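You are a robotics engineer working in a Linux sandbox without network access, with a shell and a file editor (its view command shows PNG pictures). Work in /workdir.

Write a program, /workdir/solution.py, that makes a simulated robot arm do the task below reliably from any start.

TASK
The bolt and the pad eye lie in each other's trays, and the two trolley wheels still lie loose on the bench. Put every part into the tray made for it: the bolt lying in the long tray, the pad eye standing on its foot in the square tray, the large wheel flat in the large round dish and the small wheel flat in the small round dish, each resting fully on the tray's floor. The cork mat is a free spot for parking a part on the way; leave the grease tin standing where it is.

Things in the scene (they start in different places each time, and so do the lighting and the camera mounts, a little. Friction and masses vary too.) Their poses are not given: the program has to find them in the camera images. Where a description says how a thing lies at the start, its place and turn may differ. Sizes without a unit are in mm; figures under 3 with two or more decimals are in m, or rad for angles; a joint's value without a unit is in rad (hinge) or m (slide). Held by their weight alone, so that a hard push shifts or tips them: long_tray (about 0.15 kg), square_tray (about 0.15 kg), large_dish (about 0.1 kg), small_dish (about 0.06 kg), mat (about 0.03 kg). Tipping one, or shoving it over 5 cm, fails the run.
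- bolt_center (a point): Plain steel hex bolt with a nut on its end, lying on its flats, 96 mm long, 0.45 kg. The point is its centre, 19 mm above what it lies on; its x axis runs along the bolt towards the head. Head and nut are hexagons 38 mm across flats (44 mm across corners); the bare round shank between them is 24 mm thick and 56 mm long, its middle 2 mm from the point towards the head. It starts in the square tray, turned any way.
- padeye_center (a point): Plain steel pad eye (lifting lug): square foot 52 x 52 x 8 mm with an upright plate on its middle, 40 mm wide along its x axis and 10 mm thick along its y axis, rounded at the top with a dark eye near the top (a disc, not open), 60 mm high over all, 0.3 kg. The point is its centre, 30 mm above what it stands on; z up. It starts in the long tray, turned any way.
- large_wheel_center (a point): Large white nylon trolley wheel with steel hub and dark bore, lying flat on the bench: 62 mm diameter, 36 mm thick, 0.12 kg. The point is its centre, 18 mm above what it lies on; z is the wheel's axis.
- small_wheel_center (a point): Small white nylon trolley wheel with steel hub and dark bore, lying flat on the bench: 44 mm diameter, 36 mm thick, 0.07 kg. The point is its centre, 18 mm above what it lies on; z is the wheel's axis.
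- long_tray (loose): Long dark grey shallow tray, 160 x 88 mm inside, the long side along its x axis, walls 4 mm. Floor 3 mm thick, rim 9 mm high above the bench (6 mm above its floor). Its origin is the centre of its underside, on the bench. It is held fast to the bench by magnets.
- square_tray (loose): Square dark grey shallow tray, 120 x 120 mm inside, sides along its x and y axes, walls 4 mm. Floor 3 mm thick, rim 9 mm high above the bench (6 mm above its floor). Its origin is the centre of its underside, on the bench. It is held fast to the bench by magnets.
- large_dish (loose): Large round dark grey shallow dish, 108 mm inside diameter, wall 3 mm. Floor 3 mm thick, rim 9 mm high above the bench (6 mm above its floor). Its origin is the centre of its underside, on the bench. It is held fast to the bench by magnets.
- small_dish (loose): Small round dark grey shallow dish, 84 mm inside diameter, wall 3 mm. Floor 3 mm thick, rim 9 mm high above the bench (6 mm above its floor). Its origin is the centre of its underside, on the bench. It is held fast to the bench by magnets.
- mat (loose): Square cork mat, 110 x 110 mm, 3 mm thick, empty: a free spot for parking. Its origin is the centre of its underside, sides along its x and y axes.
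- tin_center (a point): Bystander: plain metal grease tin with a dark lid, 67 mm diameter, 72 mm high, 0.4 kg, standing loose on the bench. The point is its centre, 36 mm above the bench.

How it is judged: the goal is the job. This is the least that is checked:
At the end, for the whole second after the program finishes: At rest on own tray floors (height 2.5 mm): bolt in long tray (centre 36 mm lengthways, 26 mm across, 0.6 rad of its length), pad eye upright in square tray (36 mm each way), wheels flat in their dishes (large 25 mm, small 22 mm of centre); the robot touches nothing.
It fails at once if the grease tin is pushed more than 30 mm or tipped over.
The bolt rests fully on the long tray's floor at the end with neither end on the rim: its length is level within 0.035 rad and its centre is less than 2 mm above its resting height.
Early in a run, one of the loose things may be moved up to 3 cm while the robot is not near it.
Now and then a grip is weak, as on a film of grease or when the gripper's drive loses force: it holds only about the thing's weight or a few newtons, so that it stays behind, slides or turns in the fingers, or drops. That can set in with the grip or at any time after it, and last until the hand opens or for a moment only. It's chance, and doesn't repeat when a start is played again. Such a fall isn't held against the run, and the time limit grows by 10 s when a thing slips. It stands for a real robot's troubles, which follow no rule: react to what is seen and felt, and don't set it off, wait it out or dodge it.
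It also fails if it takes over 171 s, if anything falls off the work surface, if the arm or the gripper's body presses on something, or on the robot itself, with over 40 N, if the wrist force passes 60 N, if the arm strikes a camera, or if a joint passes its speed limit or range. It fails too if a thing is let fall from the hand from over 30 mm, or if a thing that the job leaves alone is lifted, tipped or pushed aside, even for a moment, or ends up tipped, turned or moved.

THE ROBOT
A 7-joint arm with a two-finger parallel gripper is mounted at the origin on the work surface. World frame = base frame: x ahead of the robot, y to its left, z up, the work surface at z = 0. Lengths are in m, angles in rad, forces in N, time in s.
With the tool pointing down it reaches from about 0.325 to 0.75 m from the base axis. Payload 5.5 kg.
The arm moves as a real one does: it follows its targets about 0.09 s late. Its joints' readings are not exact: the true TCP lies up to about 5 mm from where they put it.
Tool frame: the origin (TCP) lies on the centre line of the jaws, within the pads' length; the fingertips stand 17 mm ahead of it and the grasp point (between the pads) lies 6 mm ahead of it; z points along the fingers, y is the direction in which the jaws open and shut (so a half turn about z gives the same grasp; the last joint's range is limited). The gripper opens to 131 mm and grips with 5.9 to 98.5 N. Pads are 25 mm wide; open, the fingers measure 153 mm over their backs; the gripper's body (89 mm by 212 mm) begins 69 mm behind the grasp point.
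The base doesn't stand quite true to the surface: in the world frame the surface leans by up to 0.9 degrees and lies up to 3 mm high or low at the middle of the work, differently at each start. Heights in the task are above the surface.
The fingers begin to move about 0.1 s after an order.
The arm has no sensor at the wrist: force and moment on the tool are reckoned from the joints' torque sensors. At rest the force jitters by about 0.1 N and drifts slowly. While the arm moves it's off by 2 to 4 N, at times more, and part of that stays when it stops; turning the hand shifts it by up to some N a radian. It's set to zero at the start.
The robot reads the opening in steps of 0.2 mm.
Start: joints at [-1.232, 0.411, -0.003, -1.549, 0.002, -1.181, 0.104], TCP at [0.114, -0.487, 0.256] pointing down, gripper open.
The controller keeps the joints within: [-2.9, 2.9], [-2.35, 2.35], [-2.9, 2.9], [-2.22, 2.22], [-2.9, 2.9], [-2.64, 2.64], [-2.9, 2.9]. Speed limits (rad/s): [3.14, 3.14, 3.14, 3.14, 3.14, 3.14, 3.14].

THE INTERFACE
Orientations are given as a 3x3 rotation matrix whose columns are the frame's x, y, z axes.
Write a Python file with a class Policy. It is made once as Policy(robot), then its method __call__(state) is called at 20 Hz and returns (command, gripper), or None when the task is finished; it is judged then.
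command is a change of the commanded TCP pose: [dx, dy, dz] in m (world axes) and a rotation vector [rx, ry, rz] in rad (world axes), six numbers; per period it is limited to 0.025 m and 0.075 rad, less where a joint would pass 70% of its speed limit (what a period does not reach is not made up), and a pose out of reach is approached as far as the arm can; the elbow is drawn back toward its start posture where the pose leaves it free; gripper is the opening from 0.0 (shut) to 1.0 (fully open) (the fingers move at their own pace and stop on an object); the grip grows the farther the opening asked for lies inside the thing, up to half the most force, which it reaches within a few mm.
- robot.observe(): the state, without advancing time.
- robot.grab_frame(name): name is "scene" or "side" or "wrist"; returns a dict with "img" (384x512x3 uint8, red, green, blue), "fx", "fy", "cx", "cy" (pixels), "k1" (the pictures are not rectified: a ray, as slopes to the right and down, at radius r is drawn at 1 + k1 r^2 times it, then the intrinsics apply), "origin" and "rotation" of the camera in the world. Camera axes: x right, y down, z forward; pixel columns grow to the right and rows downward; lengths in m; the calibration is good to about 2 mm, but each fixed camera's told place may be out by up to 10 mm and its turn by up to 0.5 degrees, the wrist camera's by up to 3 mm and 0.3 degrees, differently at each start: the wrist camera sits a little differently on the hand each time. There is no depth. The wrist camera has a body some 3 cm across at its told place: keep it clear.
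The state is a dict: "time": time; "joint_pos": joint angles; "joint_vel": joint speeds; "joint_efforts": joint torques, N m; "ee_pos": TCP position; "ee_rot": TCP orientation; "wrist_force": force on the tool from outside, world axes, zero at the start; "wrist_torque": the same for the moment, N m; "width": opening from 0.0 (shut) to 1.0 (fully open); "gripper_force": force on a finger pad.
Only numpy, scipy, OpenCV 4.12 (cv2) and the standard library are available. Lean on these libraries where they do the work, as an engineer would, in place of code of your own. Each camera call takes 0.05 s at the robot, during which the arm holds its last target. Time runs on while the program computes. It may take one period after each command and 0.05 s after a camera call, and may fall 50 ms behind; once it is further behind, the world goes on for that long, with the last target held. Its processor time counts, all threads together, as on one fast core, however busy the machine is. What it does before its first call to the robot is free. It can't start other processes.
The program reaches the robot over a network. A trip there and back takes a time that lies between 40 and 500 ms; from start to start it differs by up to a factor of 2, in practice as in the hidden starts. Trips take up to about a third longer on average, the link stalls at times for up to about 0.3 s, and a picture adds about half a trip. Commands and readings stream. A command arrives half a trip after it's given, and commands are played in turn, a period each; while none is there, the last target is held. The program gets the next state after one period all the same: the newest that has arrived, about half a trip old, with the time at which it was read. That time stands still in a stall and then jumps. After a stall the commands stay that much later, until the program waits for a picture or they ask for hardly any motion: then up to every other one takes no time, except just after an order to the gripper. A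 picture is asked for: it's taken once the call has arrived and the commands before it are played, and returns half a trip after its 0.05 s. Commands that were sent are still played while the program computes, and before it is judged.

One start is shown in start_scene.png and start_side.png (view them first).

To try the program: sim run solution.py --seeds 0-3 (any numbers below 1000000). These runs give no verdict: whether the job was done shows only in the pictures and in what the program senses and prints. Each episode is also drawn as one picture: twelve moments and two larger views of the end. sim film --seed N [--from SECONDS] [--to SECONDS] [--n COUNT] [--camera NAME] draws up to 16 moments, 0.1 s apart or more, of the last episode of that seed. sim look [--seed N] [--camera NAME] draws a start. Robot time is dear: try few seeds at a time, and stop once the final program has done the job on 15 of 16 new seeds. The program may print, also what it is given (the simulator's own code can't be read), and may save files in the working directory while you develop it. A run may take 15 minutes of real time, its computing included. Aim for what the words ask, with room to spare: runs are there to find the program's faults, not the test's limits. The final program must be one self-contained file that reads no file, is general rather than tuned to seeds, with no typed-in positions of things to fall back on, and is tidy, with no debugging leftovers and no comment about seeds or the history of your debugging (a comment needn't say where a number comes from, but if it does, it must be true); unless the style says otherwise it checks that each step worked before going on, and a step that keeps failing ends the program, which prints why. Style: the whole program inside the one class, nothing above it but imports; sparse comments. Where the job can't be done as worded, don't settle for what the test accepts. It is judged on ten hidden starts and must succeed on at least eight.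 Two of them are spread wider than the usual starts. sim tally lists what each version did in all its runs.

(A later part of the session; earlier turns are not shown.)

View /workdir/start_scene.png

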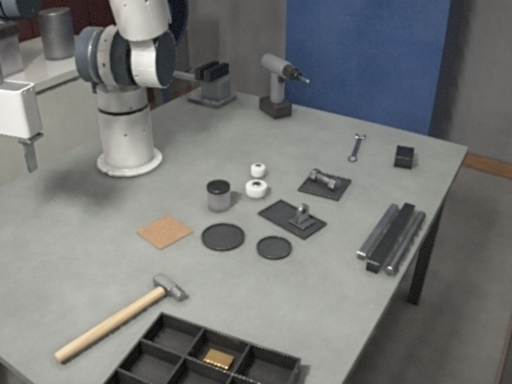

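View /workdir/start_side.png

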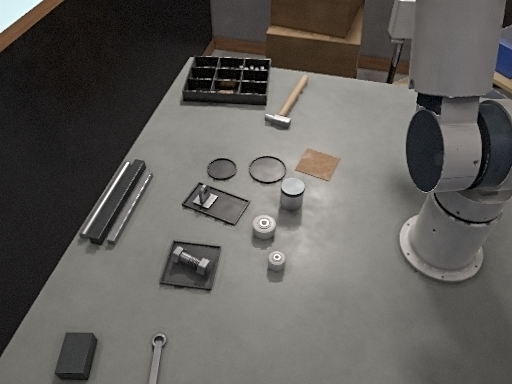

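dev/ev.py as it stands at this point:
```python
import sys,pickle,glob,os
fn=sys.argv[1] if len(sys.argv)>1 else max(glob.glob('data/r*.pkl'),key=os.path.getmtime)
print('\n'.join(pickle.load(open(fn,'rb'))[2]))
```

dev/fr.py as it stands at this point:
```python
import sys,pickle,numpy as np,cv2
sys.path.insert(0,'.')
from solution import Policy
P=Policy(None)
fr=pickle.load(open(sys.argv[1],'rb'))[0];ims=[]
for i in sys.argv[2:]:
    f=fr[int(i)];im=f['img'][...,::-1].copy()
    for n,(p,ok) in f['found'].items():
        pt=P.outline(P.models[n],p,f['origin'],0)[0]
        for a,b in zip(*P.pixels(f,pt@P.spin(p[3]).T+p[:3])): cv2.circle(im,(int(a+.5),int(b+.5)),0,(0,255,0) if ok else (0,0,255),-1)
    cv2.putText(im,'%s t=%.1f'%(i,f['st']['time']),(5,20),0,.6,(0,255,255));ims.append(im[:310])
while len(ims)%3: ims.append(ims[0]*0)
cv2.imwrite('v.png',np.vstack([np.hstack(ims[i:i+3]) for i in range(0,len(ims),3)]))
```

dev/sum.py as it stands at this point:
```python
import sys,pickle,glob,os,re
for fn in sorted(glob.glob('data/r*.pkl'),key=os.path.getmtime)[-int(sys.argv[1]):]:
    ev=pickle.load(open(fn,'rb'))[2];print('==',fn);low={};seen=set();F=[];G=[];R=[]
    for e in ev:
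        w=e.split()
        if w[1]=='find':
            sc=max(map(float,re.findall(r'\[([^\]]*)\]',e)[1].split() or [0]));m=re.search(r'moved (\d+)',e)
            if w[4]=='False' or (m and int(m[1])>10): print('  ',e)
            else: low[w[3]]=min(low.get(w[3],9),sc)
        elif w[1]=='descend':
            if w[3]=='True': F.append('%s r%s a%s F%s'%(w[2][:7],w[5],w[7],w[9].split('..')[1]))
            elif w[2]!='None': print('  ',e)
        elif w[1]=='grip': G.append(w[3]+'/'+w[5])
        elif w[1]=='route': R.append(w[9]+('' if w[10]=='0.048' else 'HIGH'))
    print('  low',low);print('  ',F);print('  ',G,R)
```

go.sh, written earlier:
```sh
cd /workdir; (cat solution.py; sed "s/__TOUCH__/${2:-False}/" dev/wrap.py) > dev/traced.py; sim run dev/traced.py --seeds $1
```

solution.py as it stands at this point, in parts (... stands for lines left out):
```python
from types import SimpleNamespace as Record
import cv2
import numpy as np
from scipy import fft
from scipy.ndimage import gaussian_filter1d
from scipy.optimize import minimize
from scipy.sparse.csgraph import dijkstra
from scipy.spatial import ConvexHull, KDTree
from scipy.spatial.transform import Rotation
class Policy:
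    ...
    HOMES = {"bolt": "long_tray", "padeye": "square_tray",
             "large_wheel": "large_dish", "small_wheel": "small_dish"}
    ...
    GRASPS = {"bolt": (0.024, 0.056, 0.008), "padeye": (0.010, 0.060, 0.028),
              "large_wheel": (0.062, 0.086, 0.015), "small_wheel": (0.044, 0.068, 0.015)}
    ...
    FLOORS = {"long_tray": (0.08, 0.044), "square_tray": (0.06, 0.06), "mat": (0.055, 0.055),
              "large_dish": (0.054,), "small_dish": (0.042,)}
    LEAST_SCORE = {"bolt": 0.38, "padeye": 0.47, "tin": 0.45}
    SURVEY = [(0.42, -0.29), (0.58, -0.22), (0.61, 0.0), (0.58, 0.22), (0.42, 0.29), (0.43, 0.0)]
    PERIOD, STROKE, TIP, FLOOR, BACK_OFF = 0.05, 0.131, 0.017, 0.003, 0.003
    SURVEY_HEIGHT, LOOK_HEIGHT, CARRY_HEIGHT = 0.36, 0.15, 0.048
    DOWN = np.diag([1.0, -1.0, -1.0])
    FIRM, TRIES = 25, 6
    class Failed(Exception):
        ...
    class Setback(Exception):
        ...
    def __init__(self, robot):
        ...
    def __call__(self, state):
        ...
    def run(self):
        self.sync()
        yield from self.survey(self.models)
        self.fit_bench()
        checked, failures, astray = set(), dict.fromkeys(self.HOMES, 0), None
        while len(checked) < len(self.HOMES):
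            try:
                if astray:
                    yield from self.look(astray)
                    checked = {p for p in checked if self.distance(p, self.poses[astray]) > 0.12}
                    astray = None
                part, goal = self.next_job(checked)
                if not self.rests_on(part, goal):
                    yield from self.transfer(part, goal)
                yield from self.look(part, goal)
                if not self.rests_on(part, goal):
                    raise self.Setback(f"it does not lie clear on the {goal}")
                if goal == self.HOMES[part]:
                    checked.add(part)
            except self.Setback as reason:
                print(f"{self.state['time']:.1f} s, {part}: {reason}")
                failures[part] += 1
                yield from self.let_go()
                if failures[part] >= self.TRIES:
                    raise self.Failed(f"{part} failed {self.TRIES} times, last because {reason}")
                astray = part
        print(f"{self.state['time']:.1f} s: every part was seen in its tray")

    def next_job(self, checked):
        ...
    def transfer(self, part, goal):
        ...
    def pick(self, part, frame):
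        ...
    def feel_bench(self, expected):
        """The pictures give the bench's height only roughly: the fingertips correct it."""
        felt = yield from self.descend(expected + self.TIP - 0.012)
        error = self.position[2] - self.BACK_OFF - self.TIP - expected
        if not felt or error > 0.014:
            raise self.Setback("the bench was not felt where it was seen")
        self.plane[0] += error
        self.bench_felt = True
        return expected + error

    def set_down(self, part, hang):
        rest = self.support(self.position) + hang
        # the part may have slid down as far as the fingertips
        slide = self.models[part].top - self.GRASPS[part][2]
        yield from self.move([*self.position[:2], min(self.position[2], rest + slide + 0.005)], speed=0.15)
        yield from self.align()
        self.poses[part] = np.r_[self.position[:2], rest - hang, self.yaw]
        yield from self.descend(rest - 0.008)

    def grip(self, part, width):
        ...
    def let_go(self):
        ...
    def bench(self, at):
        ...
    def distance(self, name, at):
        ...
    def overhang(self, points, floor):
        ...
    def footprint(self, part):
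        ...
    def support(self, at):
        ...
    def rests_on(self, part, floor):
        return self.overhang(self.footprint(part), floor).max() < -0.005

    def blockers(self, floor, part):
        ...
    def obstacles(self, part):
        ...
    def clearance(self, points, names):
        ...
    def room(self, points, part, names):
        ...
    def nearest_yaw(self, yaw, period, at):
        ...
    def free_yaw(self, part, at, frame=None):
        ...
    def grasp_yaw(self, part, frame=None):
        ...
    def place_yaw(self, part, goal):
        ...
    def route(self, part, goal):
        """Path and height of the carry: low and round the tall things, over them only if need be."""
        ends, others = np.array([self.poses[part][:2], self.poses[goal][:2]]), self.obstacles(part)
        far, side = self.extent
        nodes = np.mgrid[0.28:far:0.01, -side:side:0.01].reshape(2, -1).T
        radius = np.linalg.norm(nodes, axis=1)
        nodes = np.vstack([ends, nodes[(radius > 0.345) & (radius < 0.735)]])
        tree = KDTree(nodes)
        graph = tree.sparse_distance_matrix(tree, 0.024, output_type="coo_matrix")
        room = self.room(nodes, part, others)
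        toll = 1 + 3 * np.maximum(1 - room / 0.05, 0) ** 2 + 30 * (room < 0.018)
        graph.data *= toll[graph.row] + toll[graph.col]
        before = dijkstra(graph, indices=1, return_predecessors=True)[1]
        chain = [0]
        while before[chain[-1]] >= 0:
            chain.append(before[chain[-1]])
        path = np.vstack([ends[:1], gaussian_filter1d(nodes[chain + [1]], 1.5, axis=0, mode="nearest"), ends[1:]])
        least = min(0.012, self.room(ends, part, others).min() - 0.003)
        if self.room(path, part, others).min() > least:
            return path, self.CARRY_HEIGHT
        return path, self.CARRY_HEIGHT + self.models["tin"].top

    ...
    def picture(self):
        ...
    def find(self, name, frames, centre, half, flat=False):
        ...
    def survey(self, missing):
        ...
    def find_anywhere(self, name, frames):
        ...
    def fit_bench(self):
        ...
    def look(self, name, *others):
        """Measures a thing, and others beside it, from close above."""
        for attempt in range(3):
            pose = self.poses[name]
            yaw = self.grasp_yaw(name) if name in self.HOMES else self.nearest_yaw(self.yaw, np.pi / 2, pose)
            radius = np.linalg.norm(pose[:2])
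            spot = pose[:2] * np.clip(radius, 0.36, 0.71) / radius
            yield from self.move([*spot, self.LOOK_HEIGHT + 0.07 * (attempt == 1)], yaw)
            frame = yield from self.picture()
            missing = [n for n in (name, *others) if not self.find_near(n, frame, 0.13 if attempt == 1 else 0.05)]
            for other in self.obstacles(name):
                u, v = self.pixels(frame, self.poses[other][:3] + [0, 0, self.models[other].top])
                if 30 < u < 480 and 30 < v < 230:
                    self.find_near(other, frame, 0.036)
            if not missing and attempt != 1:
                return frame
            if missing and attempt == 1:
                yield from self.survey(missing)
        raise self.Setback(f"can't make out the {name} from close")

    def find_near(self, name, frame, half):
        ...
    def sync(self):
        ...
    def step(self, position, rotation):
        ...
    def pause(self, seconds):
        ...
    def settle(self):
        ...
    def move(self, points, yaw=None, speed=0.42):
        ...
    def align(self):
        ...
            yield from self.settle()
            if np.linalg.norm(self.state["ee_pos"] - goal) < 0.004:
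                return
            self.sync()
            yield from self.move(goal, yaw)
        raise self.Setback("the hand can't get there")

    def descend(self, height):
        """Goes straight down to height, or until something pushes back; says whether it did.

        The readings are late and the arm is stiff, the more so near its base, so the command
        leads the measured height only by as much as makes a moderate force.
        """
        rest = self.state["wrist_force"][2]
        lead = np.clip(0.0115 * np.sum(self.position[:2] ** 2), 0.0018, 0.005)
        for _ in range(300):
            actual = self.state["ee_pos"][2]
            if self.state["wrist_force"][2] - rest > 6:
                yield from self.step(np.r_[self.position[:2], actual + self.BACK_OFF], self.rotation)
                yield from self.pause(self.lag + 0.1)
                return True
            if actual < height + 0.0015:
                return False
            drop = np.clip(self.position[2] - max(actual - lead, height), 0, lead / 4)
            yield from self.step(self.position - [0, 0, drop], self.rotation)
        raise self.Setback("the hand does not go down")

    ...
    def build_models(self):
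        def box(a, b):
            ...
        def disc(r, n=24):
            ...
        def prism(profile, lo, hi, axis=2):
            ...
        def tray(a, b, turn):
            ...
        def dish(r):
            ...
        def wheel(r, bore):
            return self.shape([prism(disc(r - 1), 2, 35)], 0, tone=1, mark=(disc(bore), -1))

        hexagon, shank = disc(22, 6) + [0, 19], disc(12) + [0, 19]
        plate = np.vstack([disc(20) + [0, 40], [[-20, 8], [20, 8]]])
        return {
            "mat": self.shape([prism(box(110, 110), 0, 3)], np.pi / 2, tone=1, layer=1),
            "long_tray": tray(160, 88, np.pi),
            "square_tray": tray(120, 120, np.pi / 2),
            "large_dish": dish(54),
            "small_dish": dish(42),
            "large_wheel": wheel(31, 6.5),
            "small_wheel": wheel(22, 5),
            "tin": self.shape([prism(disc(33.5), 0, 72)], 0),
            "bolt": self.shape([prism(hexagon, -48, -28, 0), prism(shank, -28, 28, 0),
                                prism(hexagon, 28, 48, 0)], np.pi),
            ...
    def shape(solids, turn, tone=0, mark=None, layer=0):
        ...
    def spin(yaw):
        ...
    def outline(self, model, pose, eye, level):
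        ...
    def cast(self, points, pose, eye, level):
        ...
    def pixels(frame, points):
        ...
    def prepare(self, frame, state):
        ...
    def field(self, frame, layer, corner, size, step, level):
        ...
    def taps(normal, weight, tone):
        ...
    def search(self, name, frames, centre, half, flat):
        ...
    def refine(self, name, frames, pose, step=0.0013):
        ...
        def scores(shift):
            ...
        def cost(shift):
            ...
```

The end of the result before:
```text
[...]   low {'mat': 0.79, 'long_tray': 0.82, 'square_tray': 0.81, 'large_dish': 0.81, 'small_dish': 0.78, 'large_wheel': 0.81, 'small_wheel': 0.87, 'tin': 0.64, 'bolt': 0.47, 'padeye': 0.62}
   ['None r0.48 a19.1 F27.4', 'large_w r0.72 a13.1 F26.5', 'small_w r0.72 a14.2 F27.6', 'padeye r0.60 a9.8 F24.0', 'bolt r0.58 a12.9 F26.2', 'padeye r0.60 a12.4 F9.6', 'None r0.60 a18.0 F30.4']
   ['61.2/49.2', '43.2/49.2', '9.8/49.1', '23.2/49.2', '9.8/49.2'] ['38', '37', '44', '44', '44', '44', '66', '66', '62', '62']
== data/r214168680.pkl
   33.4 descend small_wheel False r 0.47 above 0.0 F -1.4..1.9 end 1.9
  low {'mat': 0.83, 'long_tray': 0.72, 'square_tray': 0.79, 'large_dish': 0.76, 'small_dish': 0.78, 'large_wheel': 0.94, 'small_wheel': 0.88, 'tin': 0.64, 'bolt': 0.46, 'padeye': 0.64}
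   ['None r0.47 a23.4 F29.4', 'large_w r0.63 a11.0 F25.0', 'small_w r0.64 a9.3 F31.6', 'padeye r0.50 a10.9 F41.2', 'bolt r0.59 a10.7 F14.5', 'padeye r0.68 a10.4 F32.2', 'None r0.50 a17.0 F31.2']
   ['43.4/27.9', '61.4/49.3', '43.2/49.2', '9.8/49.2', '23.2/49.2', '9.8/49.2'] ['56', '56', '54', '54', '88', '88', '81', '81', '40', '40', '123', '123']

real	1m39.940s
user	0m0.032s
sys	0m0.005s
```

```bash
cd /workdir; cat > dev/ends.py <<'E'
import sys,cv2,glob,os,numpy as np
ims=[]
for s in sys.argv[1:]:
    f=max(glob.glob('pics/film_*_%s.png'%s),key=os.path.getmtime)
    im=cv2.resize(cv2.imread(f)[675+90:675+430,600+60:600+480],None,fx=1.2,fy=1.2,interpolation=cv2.INTER_CUBIC);cv2.putText(im,s,(5,25),0,.8,(0,255,255),2);ims.append(im)
while len(ims)%4 and len(ims)>4: ims.append(ims[0]*0)
cv2.imwrite('e.png',np.vstack([np.hstack(ims[i:i+4]) for i in range(0,len(ims),4)]))
E
python3 dev/ev.py data/r214150107.pkl | sed -n 1,20p; python3 dev/fr.py data/r214150107.pkl 0 1 2 6 7 8; time bash dev/go.sh 100-103; python3 dev/sum.py 4;  python3 dev/ends.py 4 6 7 8 100 101 102 103
```

View /workdir/v.png

View /workdir/e.png

```text
11.9 find f5 mat True [ 0.4035  0.1583 -0.0067  0.1917] [0.41 0.65 0.48 0.8  0.78 0.82] [] 
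11.9 find f5 long_tray True [ 0.5237  0.0285 -0.0075  0.1518] [0.74 0.68 0.7  0.66 0.81 0.67] [0.62] 
11.9 find f5 square_tray True [ 0.6951 -0.1464  0.0022  1.5155] [0.8  0.74 0.68] [0.39] 
11.9 find f5 large_dish True [ 0.5165  0.2753 -0.0033  0.    ] [0.77 0.66 0.71 0.79] [0.42] 
11.9 find f5 small_dish True [ 0.5829 -0.2983  0.0023  0.    ] [0.79 0.78 0.78 0.66] [0.53] 
11.9 find f5 large_wheel True [ 0.5016 -0.1082 -0.0012  0.    ] [0.   0.77 0.86 0.65 0.07 0.91] [0.91] 
11.9 find f5 small_wheel True [ 0.547  -0.1754 -0.0014  0.    ] [0.87 0.85 0.77 0.19 0.7 ] [0.45] 
11.9 find f5 tin True [ 0.394   0.3393 -0.0102  0.    ] [0.13 0.59 0.68 0.49] [0.39] 
11.9 find f5 bolt True [ 0.6904 -0.1488  0.0009  1.6778] [0.6  0.39 0.13] [0.26] 
11.9 find f5 padeye True [ 0.5495  0.0314 -0.0003  2.0944] [0.58 0.52 0.72 0.66 0.19 0.63] [0.33] 
16.4 find f6 large_dish True [ 0.5173  0.2807 -0.0039  0.    ] [0.76] [] moved 5
16.4 route large_wheel large_dish len 0.44 direct 0.39 room 15 0.048
19.3 find f7 small_wheel True [ 0.5477 -0.1733 -0.0015  0.    ] [0.9] [0.25] moved 2
19.3 find f7 bolt True [ 0.6928 -0.1464  0.001   1.6903] [0.52] [0.32] moved 3
20.6 find f8 large_wheel True [ 0.5022 -0.1051 -0.0022  0.    ] [0.91] [0.33] moved 3
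20.6 find f8 small_wheel True [ 0.5496 -0.1727 -0.001   0.    ] [0.97] [0.28] moved 2
20.6 route large_wheel large_dish len 0.43 direct 0.39 room 17 0.048
25.8 descend None True r 0.51 above 18.9 F 0.0..36.1 end 9.3
27.2 grip large_wheel 61.4 mm 49.2 N
33.5 descend large_wheel True r 0.59 above 15.4 F -0.4..25.9 end 9.8
seed 100: ran (115.58 s, 3.02 s of it while the program computed)
  peaks (forces smoothed over 0.04 s; joint_speed as a share of its limit): {'wrist_N': 44.9, 'joint_speed': 0.43}
  printed:
    114.1 s: every part was seen in its tray
    bolt 19 padeye 23 large_wheel 19 small_wheel 16
    data/r214260894.pkl lag 0.26 plane [ 0.002  -0.0007  0.0007]
seed 101: ran (110.52 s, 3.15 s of it while the program computed)
  peaks (forces smoothed over 0.04 s; joint_speed as a share of its limit): {'wrist_N': 29.54, 'joint_speed': 0.45}
  printed:
    109.0 s: every part was seen in its tray
    bolt 20 padeye 29 large_wheel 19 small_wheel 21
    data/r214258073.pkl lag 0.22 plane [ 0.0013  0.0044 -0.0054]
seed 102: ran (115.6 s, 3.17 s of it while the program computed)
  peaks (forces smoothed over 0.04 s; joint_speed as a share of its limit): {'wrist_N': 31.85, 'joint_speed': 0.57}
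  printed:
    114.1 s: every part was seen in its tray
    bolt 18 padeye 28 large_wheel 21 small_wheel 19
    data/r214256141.pkl lag 0.29 plane [ 0.0014 -0.0015  0.0006]
seed 103: ran (117.65 s, 3.27 s of it while the program computed)
  peaks (forces smoothed over 0.04 s; joint_speed as a share of its limit): {'wrist_N': 39.15, 'joint_speed': 0.51}
  printed:
    63.0 s, padeye: it slipped from the fingers
    116.2 s: every part was seen in its tray
    bolt 21 padeye 31 large_wheel 23 small_wheel 20
    data/r214266795.pkl lag 0.26 plane [-0.0005  0.0034  0.0011]
seed 100 drawn, picture: /workdir/pics/film_21_100.png
seed 101 drawn, picture: /workdir/pics/film_21_101.png
seed 102 drawn, picture: /workdir/pics/film_21_102.png
seed 103 drawn, picture: /workdir/pics/film_21_103.png
4 run
== data/r214256141.pkl
  low {'mat': 0.79, 'long_tray': 0.85, 'square_tray': 0.79, 'large_dish': 0.8, 'small_dish': 0.75, 'large_wheel': 0.88, 'small_wheel': 0.86, 'tin': 0.68, 'bolt': 0.43, 'padeye': 0.59}
   ['None r0.42 a22.2 F30.2', 'large_w r0.63 a9.4 F27.8', 'small_w r0.70 a11.2 F23.4', 'padeye r0.52 a9.6 F36.2', 'bolt r0.69 a9.4 F22.2', 'padeye r0.63 a13.8 F24.9']
   ['61.2/49.2', '43.2/49.2', '9.8/49.3', '23.2/49.2', '9.8/49.2'] ['55', '55', '58', '58', '118', '114', '68', '68', '75', '75']
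== data/r214258073.pkl
  low {'mat': 0.8, 'long_tray': 0.83, 'square_tray': 0.76, 'large_dish': 0.76, 'small_dish': 0.78, 'large_wheel': 0.84, 'small_wheel': 0.82, 'tin': 0.65, 'bolt': 0.41, 'padeye': 0.65}
   ['None r0.58 a20.2 F28.9', 'large_w r0.50 a11.1 F26.1', 'small_w r0.61 a13.9 F26.0', 'padeye r0.49 a9.0 F6.4', 'bolt r0.62 a14.5 F28.6', 'padeye r0.72 a14.4 F6.4']
   ['61.4/49.2', '43.2/49.2', '9.8/49.2', '23.6/47.6', '9.8/49.2'] ['27', '24', '27', '30', '27', '27', '82', '86', '41', '41']
== data/r214260894.pkl
  low {'mat': 0.78, 'long_tray': 0.75, 'square_tray': 0.74, 'large_dish': 0.75, 'small_dish': 0.75, 'large_wheel': 0.89, 'small_wheel': 0.76, 'tin': 0.55, 'bolt': 0.44, 'padeye': 0.64}
   ['None r0.46 a20.6 F43.4', 'small_w r0.58 a8.8 F44.1', 'large_w r0.71 a6.6 F31.6', 'padeye r0.52 a13.9 F16.7', 'bolt r0.68 a10.7 F32.0', 'padeye r0.67 a9.6 F29.9']
   ['43.2/49.2', '61.4/49.2', '9.8/49.3', '23.2/49.2', '9.8/49.2'] ['68', '68', '93', '93', '38', '39', '39', '39', '99', '99']
== data/r214266795.pkl
  low {'mat': 0.74, 'long_tray': 0.77, 'square_tray': 0.72, 'large_dish': 0.73, 'small_dish': 0.74, 'large_wheel': 0.86, 'small_wheel': 0.83, 'tin': 0.59, 'bolt': 0.47, 'padeye': 0.56}
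   ['None r0.44 a19.4 F39.1', 'large_w r0.71 a11.8 F32.3', 'small_w r0.73 a5.9 F23.8', 'padeye r0.43 a8.9 F42.8', 'bolt r0.62 a10.9 F29.5', 'padeye r0.57 a11.0 F40.0']
   ['61.4/49.2', '43.4/28.9', '9.8/30.0', '9.8/49.2', '23.2/49.2', '9.8/49.2'] ['38', '38', '46', '45', '198', '200', '203', '203', '104', '102', '101', '101']

real	1m24.751s
user	0m0.027s
sys	0m0.009s
```

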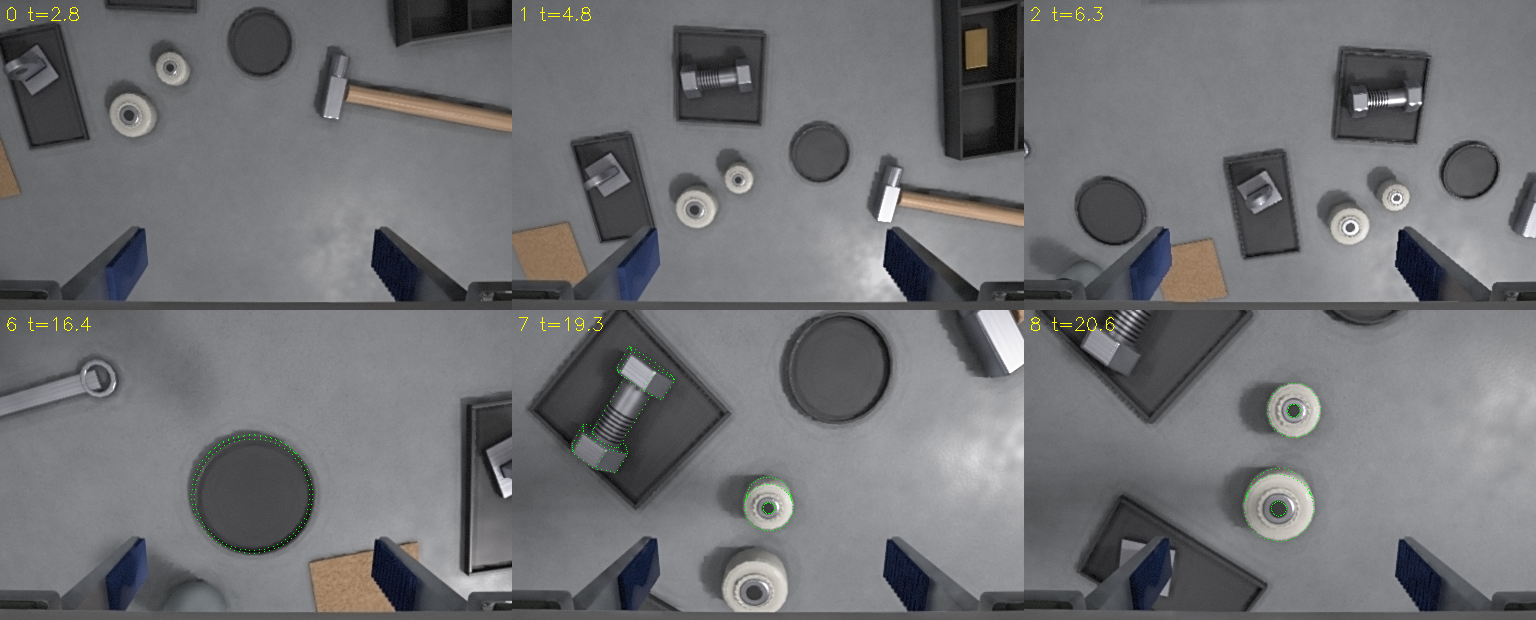

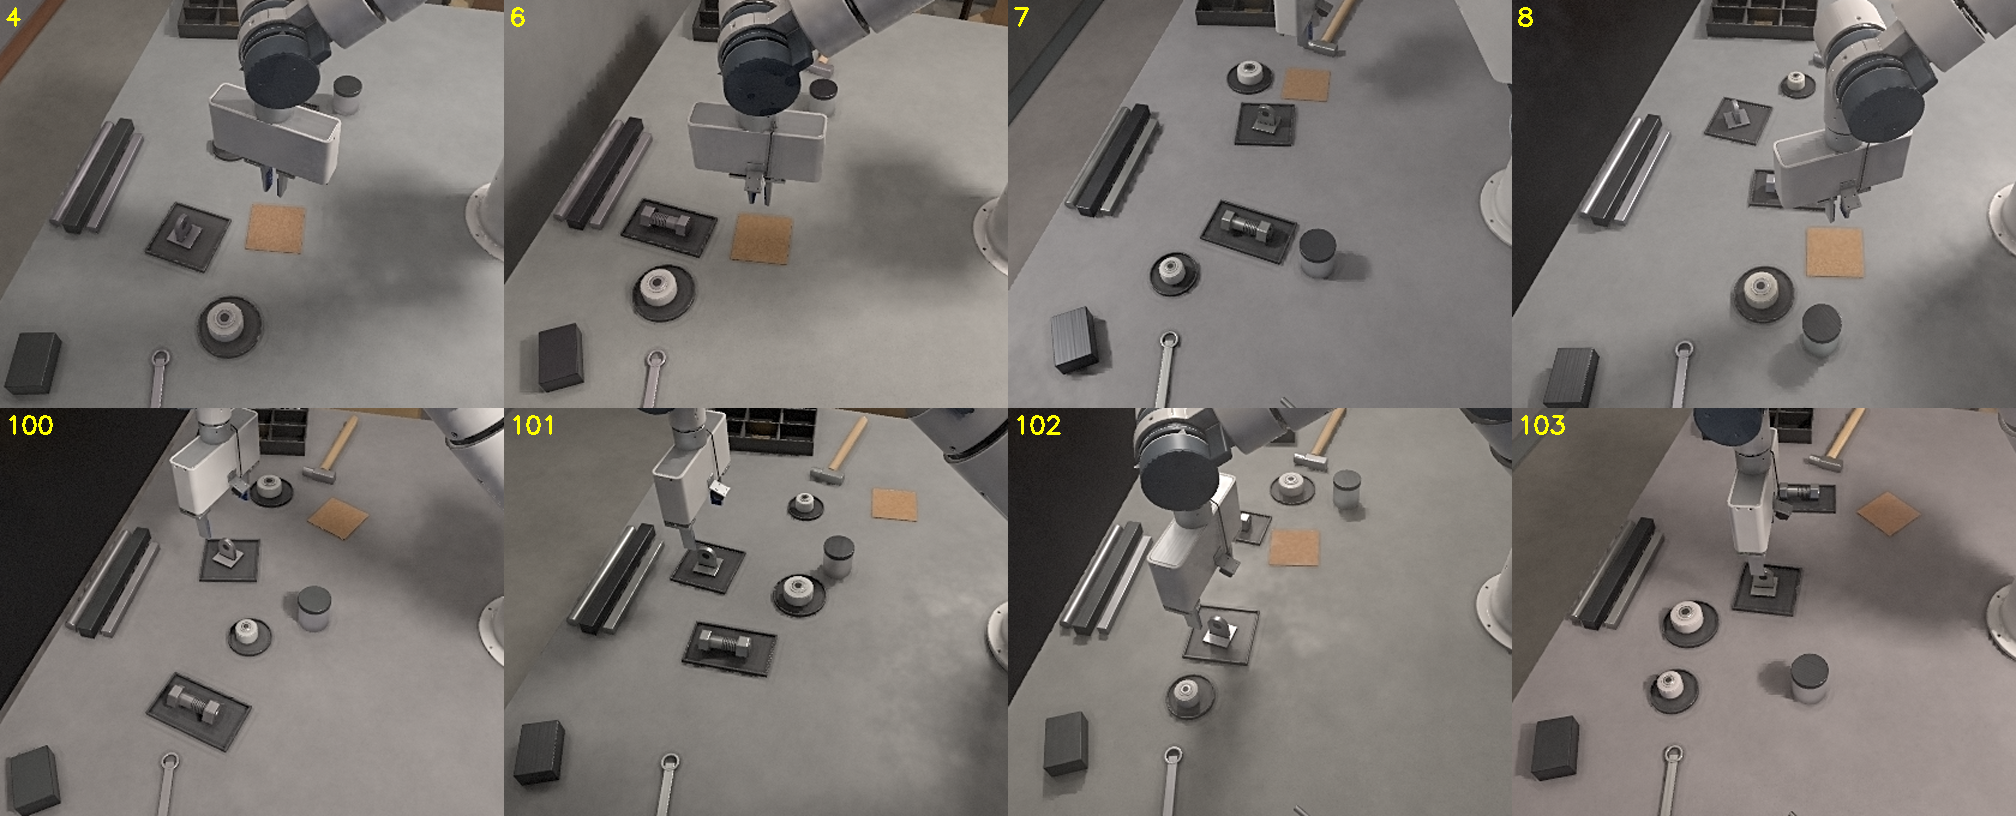

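```bash
cd /workdir; cat > dev/off.py <<'E'
import sys,glob,pickle,numpy as np,cv2
sys.path.insert(0,'.')
from solution import Policy
np.set_printoptions(precision=2,suppress=True,linewidth=220)
P=Policy(None)
runs=[pickle.load(open(f,'rb'))[0] for f in sorted(glob.glob('data/r*.pkl'))[1:]]
for r in runs:
    for f in r: P.prepare(f,f['st'])
def disc(r,n=24):
    a=np.arange(n)*2*np.pi/n;return r*np.c_[np.cos(a),np.sin(a)]
def prism(p,lo,hi,axis=2): return np.vstack([np.insert(p,axis,h,axis=1) for h in(lo,hi)])/1000
def ev(n):
    T=[];Fa=[]
    for r in runs[::2]:
        for f in r[6:]:
            if n in f['found'] and f['found'][n][1]:
                p=f['found'][n][0];fits=[P.refine(n,[f],c) for c in P.search(n,[f],p[:3],.05,False)]
                ok=[np.linalg.norm(q[:2]-p[:2])<.008 for q,s in fits]
                T.append(max([s.max() for (q,s),o in zip(fits,ok) if o]+[0]));Fa.append(max([s.max(initial=0) for (q,s),o in zip(fits,ok) if not o]+[0]))
    print(n,len(T),'true min %.2f mean %.2f false max %.2f mean %.2f'%(min(T),np.mean(T),max(Fa),np.mean(Fa)))
if sys.argv[1]=='b':
    ev('bolt');H=disc(22,6)+[0,19];S=disc(12)+[0,19]
    for a,b,c,d in[(-48,-26,30,48),(-46,-26,30,46),(-44,-26,30,48),(-46,-28,28,46)]:
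        P.models['bolt']=P.shape([prism(H,a,b,0),prism(S,b,c,0),prism(H,c,d,0)],2*np.pi);print(a,b,c,d,end=' ');ev('bolt')
else:
    for n in P.models:
        out=[]
        for r in runs:
            p=r[5]['found'][n][0];fits=[P.refine(n,r[:6],c) for c in P.search(n,r[:6],np.array([.52,0,0]),(.28,.5),True)]
            ok=[np.linalg.norm(q[:2]-p[:2])<.035 for q,s in fits]
            t=max([np.sum(s**3) for (q,s),o in zip(fits,ok) if o]+[0]);f=max([np.sum(s**3) for (q,s),o in zip(fits,ok) if not o]+[1e-2]);out.append(t/f)
        print('%12s'%n,np.array(out).round(1))
E
export OMP_NUM_THREADS=1; python3 dev/off.py b > b.txt & python3 dev/off.py g; wait; cat b.txt
```

```text
         mat [230.3 273.2 129.6 238.7 118.9 198.9 232.2 187.6 238.7 234.2  99.6 140.  102.3]
   long_tray [  3.1   3.4   4.2 129.3   3.8   4.2   2.6   4.9 129.3   5.  170.8   5.7   4. ]
 square_tray [  5.5   3.3   2.4   6.2   6.5   4.7   5.8 201.9   6.2   3.7   3.4   2.8 179.2]
  large_dish [2.6 4.1 5.5 6.4 5.4 6.3 4.8 5.2 6.4 4.6 7.9 8.5 4.9]
  small_dish [11.8  8.6  5.1 11.   7.5 11.2  8.   4.9 11.  10.1 14.5  9.9  3.3]
 large_wheel [16.2 26.5 17.5 20.2  9.7 26.2  7.3 10.2 20.2 14.6 13.8 20.6 36.5]
 small_wheel [ 7.9 13.3 16.9  9.9  8.9 19.1  9.7 11.1  9.9  6.3 15.2  4.3 13.4]
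         tin [6.7 6.4 4.4 3.2 9.5 4.4 8.1 5.5 3.2 9.2 7.7 5.5 4.9]
        bolt [ 7.5 17.6  9.7 15.3  3.9  3.  24.3 16.5 15.3 17.5 11.1  4.5 22.3]
      padeye [  2.2   7.5 108.4  72.2   5.9 124.2  56.6  90.3  72.2  13.6  85.3  14.2  85.6]
bolt 25 true min 0.46 mean 0.54 false max 0.36 mean 0.29
-48 -26 30 48 bolt 25 true min 0.44 mean 0.55 false max 0.36 mean 0.30
-46 -26 30 46 bolt 25 true min 0.46 mean 0.55 false max 0.37 mean 0.30
-44 -26 30 48 bolt 25 true min 0.45 mean 0.55 false max 0.36 mean 0.29
-46 -28 28 46 bolt 25 true min 0.45 mean 0.55 false max 0.33 mean 0.28
```

```bash
cd /workdir; cat >> dev/off.py <<'E'
E
python3 - <<'E'
s=open('dev/off.py').read()
s=s[:s.index("if sys.argv[1]=='b'")].replace("runs[::2]","runs").replace("from solution import Policy","exec(open('solution.py').read().replace('0.03 ** 2',sys.argv[1]+'**2'))")
s+='''
H=disc(22,6)+[0,19];S=disc(12)+[0,19]
P.models['bolt']=P.shape([prism(H,-47,-28,0),prism(S,-28,28,0),prism(H,28,47,0)],np.pi)
for n in('bolt','padeye'): print(sys.argv[1],end=' ');ev(n)
'''
open('dev/off2.py','w').write(s)
E
export OMP_NUM_THREADS=1; for e in 0.03 0.02 0.012; do python3 dev/off2.py $e > o$e.txt & done; wait; cat o0.*; rm o0.* b.txt
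```

```text
0.012 bolt 49 true min 0.55 mean 0.63 false max 0.45 mean 0.36
0.012 padeye 59 true min 0.63 mean 0.77 false max 0.61 mean 0.43
0.02 bolt 49 true min 0.51 mean 0.60 false max 0.41 mean 0.33
0.02 padeye 59 true min 0.59 mean 0.75 false max 0.57 mean 0.39
0.03 bolt 49 true min 0.46 mean 0.55 false max 0.37 mean 0.30
0.03 padeye 59 true min 0.54 mean 0.71 false max 0.53 mean 0.35
```

```bash
cd /workdir; python3 - <<'E'
exec(open('dev/ed.py').read())
rep("hexagon, -48, -28","hexagon, -47, -28");rep("hexagon, 28, 48","hexagon, 28, 47")
rep("def descend(self, height):","def descend(self, height, gently=-np.inf):")
rep('''        leads the measured height only by as much as makes a moderate force.
''','''        leads the measured height only by as much as makes a moderate force, and by less
        below the height gently, where contact is expected.
''')
rep("        lead = np.clip(0.0115 * np.sum(self.position[:2] ** 2), 0.0018, 0.005)\n        for _ in range(300):\n            actual = self.state[\"ee_pos\"][2]\n",
"        full_lead = np.clip(0.0115 * np.sum(self.position[:2] ** 2), 0.0018, 0.005)\n        for _ in range(400):\n            actual = self.state[\"ee_pos\"][2]\n            lead = full_lead if actual > gently else max(0.65 * full_lead, 0.0016)\n")
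rep("self.descend(rest - 0.008)","self.descend(rest - 0.008, gently=rest + 0.006)")
rep("self.descend(expected + self.TIP - 0.012)","self.descend(expected + self.TIP - 0.012, gently=expected + self.TIP + 0.012)")
rep("error > 0.014","error > 0.016")
rep("floor).max() < -0.005","floor).max() < -0.007")
rep('''                if goal == self.HOMES[part]:
                    checked.add(part)
''','''                checked = {p for p in checked | {part} if self.rests_on(p, self.HOMES[p])}
''')
rep('''            radius = np.linalg.norm(pose[:2])
''','''            if attempt == 2:
                yaw = self.nearest_yaw(yaw + np.pi / 2, np.pi, pose)
            radius = np.linalg.norm(pose[:2])
''')
rep('''        far, side = self.extent
''','''        reach = np.linalg.norm(ends[1])
        ends[1] *= 1 - np.clip(reach - 0.74, 0, 0.008) / reach
        far, side = self.extent
''')
save()
E
cat > dev/inj.py <<'E'

_B2=Policy
class Policy(_B2):
    done=set();slip=0;n=0
    def __call__(s,st):
        r=super().__call__(st)
        if r and s.held and MODE=='drop' and s.held not in s.done:
            if np.linalg.norm(r[0][:2])>.008: s.n+=1
            if s.n>10: s.done.add(s.held);s.n=0;s.slip=5;s.say('inject',s.held,st['ee_pos'])
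        if s.slip: s.slip-=1;return r[0],r[1]+.011/.131
        return r
    def route(s,p,g):
        path,h=super().route(p,g)
        if MODE=='off' and g!='mat' and p not in s.done:
            k={'bolt':.032,'padeye':.045}.get(p,.03);y=s.poses[g][3]
            path=path+np.linspace(0,1,len(path))[:,None]*k*np.array([-np.sin(y),np.cos(y)])
        return path,h
    def set_down(s,p,h):
        if MODE=='off' and s.distance('mat',s.position)>.03: s.done.add(p)
        yield from super().set_down(p,h)
E
for m in drop off; do (cat solution.py; sed "s/__TOUCH__/False/" dev/wrap.py; echo "MODE='$m'"; cat dev/inj.py) > dev/inj_$m.py; done
sim run dev/inj_drop.py --seeds 101,102; sim run dev/inj_off.py --seeds 103; python3 dev/sum.py 3
```

```text
seed 101: ran (79.88 s, 2.83 s of it while the program computed)
  peaks (forces smoothed over 0.04 s; joint_speed as a share of its limit): {'wrist_N': 20.48, 'joint_speed': 0.41}
  printed:
    27.8 s, large_wheel: it slipped from the fingers
    54.4 s, small_wheel: it slipped from the fingers
    Giving up: can't find small_wheel upright on the bench
    data/r214431137.pkl lag 0.22 plane [ 0.0014  0.0053 -0.0056]
seed 102: ran (153.33 s, 2.98 s of it while the program computed)
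  peaks (forces smoothed over 0.04 s; joint_speed as a share of its limit): {'wrist_N': 26.43, 'joint_speed': 0.57}
  printed:
    35.1 s, large_wheel: it slipped from the fingers
    79.5 s, padeye: it slipped from the fingers
    116.1 s, bolt: it slipped from the fingers
    151.8 s: every part was seen in its tray
    bolt 21 padeye 28 large_wheel 22 small_wheel 20
    data/r214471128.pkl lag 0.31 plane [ 0.0014 -0.0015  0.0006]
seed 101 drawn, picture: /workdir/pics/film_23_101.png
seed 102 drawn, picture: /workdir/pics/film_23_102.png
2 run
seed 103: stopped at 171.01 s: out of time (171.01 s, 3.45 s of it while the program computed)
  peaks (forces smoothed over 0.04 s; joint_speed as a share of its limit): {'wrist_N': 25.82, 'joint_speed': 0.57}
  printed:
    52.3 s, large_wheel: it does not lie clear on the large_dish
    81.5 s, small_wheel: it does not lie clear on the small_dish
    104.8 s, small_wheel: the hand does not go down
    153.1 s, bolt: it does not lie clear on the long_tray
seed 103 drawn, picture: /workdir/pics/film_24_103.png
1 run
== data/r214266795.pkl
  low {'mat': 0.74, 'long_tray': 0.77, 'square_tray': 0.72, 'large_dish': 0.73, 'small_dish': 0.74, 'large_wheel': 0.86, 'small_wheel': 0.83, 'tin': 0.59, 'bolt': 0.47, 'padeye': 0.56}
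   ['None r0.44 a19.4 F39.1', 'large_w r0.71 a11.8 F32.3', 'small_w r0.73 a5.9 F23.8', 'padeye r0.43 a8.9 F42.8', 'bolt r0.62 a10.9 F29.5', 'padeye r0.57 a11.0 F40.0']
   ['61.4/49.2', '43.4/28.9', '9.8/30.0', '9.8/49.2', '23.2/49.2', '9.8/49.2'] ['38', '38', '46', '45', '198', '200', '203', '203', '104', '102', '101', '101']
== data/r214431137.pkl
   29.6 find f9 large_wheel True [0.6623 0.2652 0.0004 0.    ] [0.95] [0.21] moved 47
   56.4 find f15 small_wheel False [ 0.3823 -0.0825  0.0001  0.    ] [0.4] [0.3] moved 43
   57.9 find f16 small_wheel False [ 0.381  -0.0834  0.0001  0.    ] [0.44] [0.28] moved 41
   69.1 find f22 small_wheel False [0.4945 0.0004 0.0074 0.    ] [0.32 0.47 0.12 0.14 0.27 0.13] [0.43] moved 174
   78.4 find f28 small_wheel False [ 0.7394 -0.024  -0.0007  0.    ] [0.2  0.39 0.44 0.42 0.38 0.07] [0.48] moved 404
  low {'mat': 0.8, 'long_tray': 0.83, 'square_tray': 0.76, 'large_dish': 0.76, 'small_dish': 0.78, 'large_wheel': 0.84, 'small_wheel': 0.82, 'tin': 0.64, 'bolt': 0.51, 'padeye': 0.65}
   ['None r0.58 a20.1 F19.4', 'large_w r0.50 a8.2 F19.7']
   ['61.2/49.2', '61.4/49.2', '43.2/49.2'] ['27', '24', '24', '24', '27', '30']
== data/r214471128.pkl
   36.9 find f8 large_wheel True [0.4597 0.0031 0.0015 0.    ] [0.86] [0.2] moved 62
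   81.6 find f17 padeye True [ 0.6151 -0.1258 -0.0001  3.0451] [0.65] [0.42] moved 46
   119.3 find f22 bolt True [ 0.6557  0.0003 -0.0004  2.5559] [0.43] [0.2] moved 50
  low {'mat': 0.79, 'long_tray': 0.86, 'square_tray': 0.79, 'large_dish': 0.8, 'small_dish': 0.75, 'large_wheel': 0.88, 'small_wheel': 0.86, 'tin': 0.68, 'bolt': 0.45, 'padeye': 0.59}
   ['None r0.42 a22.2 F18.9', 'large_w r0.63 a9.0 F22.1', 'small_w r0.70 a11.2 F17.9', 'padeye r0.52 a8.2 F9.3', 'bolt r0.68 a8.3 F31.1', 'padeye r0.63 a13.8 F16.7']
   ['61.2/49.2', '61.4/49.2', '43.2/49.2', '9.8/49.3', '10.0/48.2', '23.2/49.2', '23.2/49.2', '9.8/49.2'] ['55', '55', '55', '55', '58', '58', '117', '117', '120', '120', '62', '62', '61', '61', '73', '73']
```

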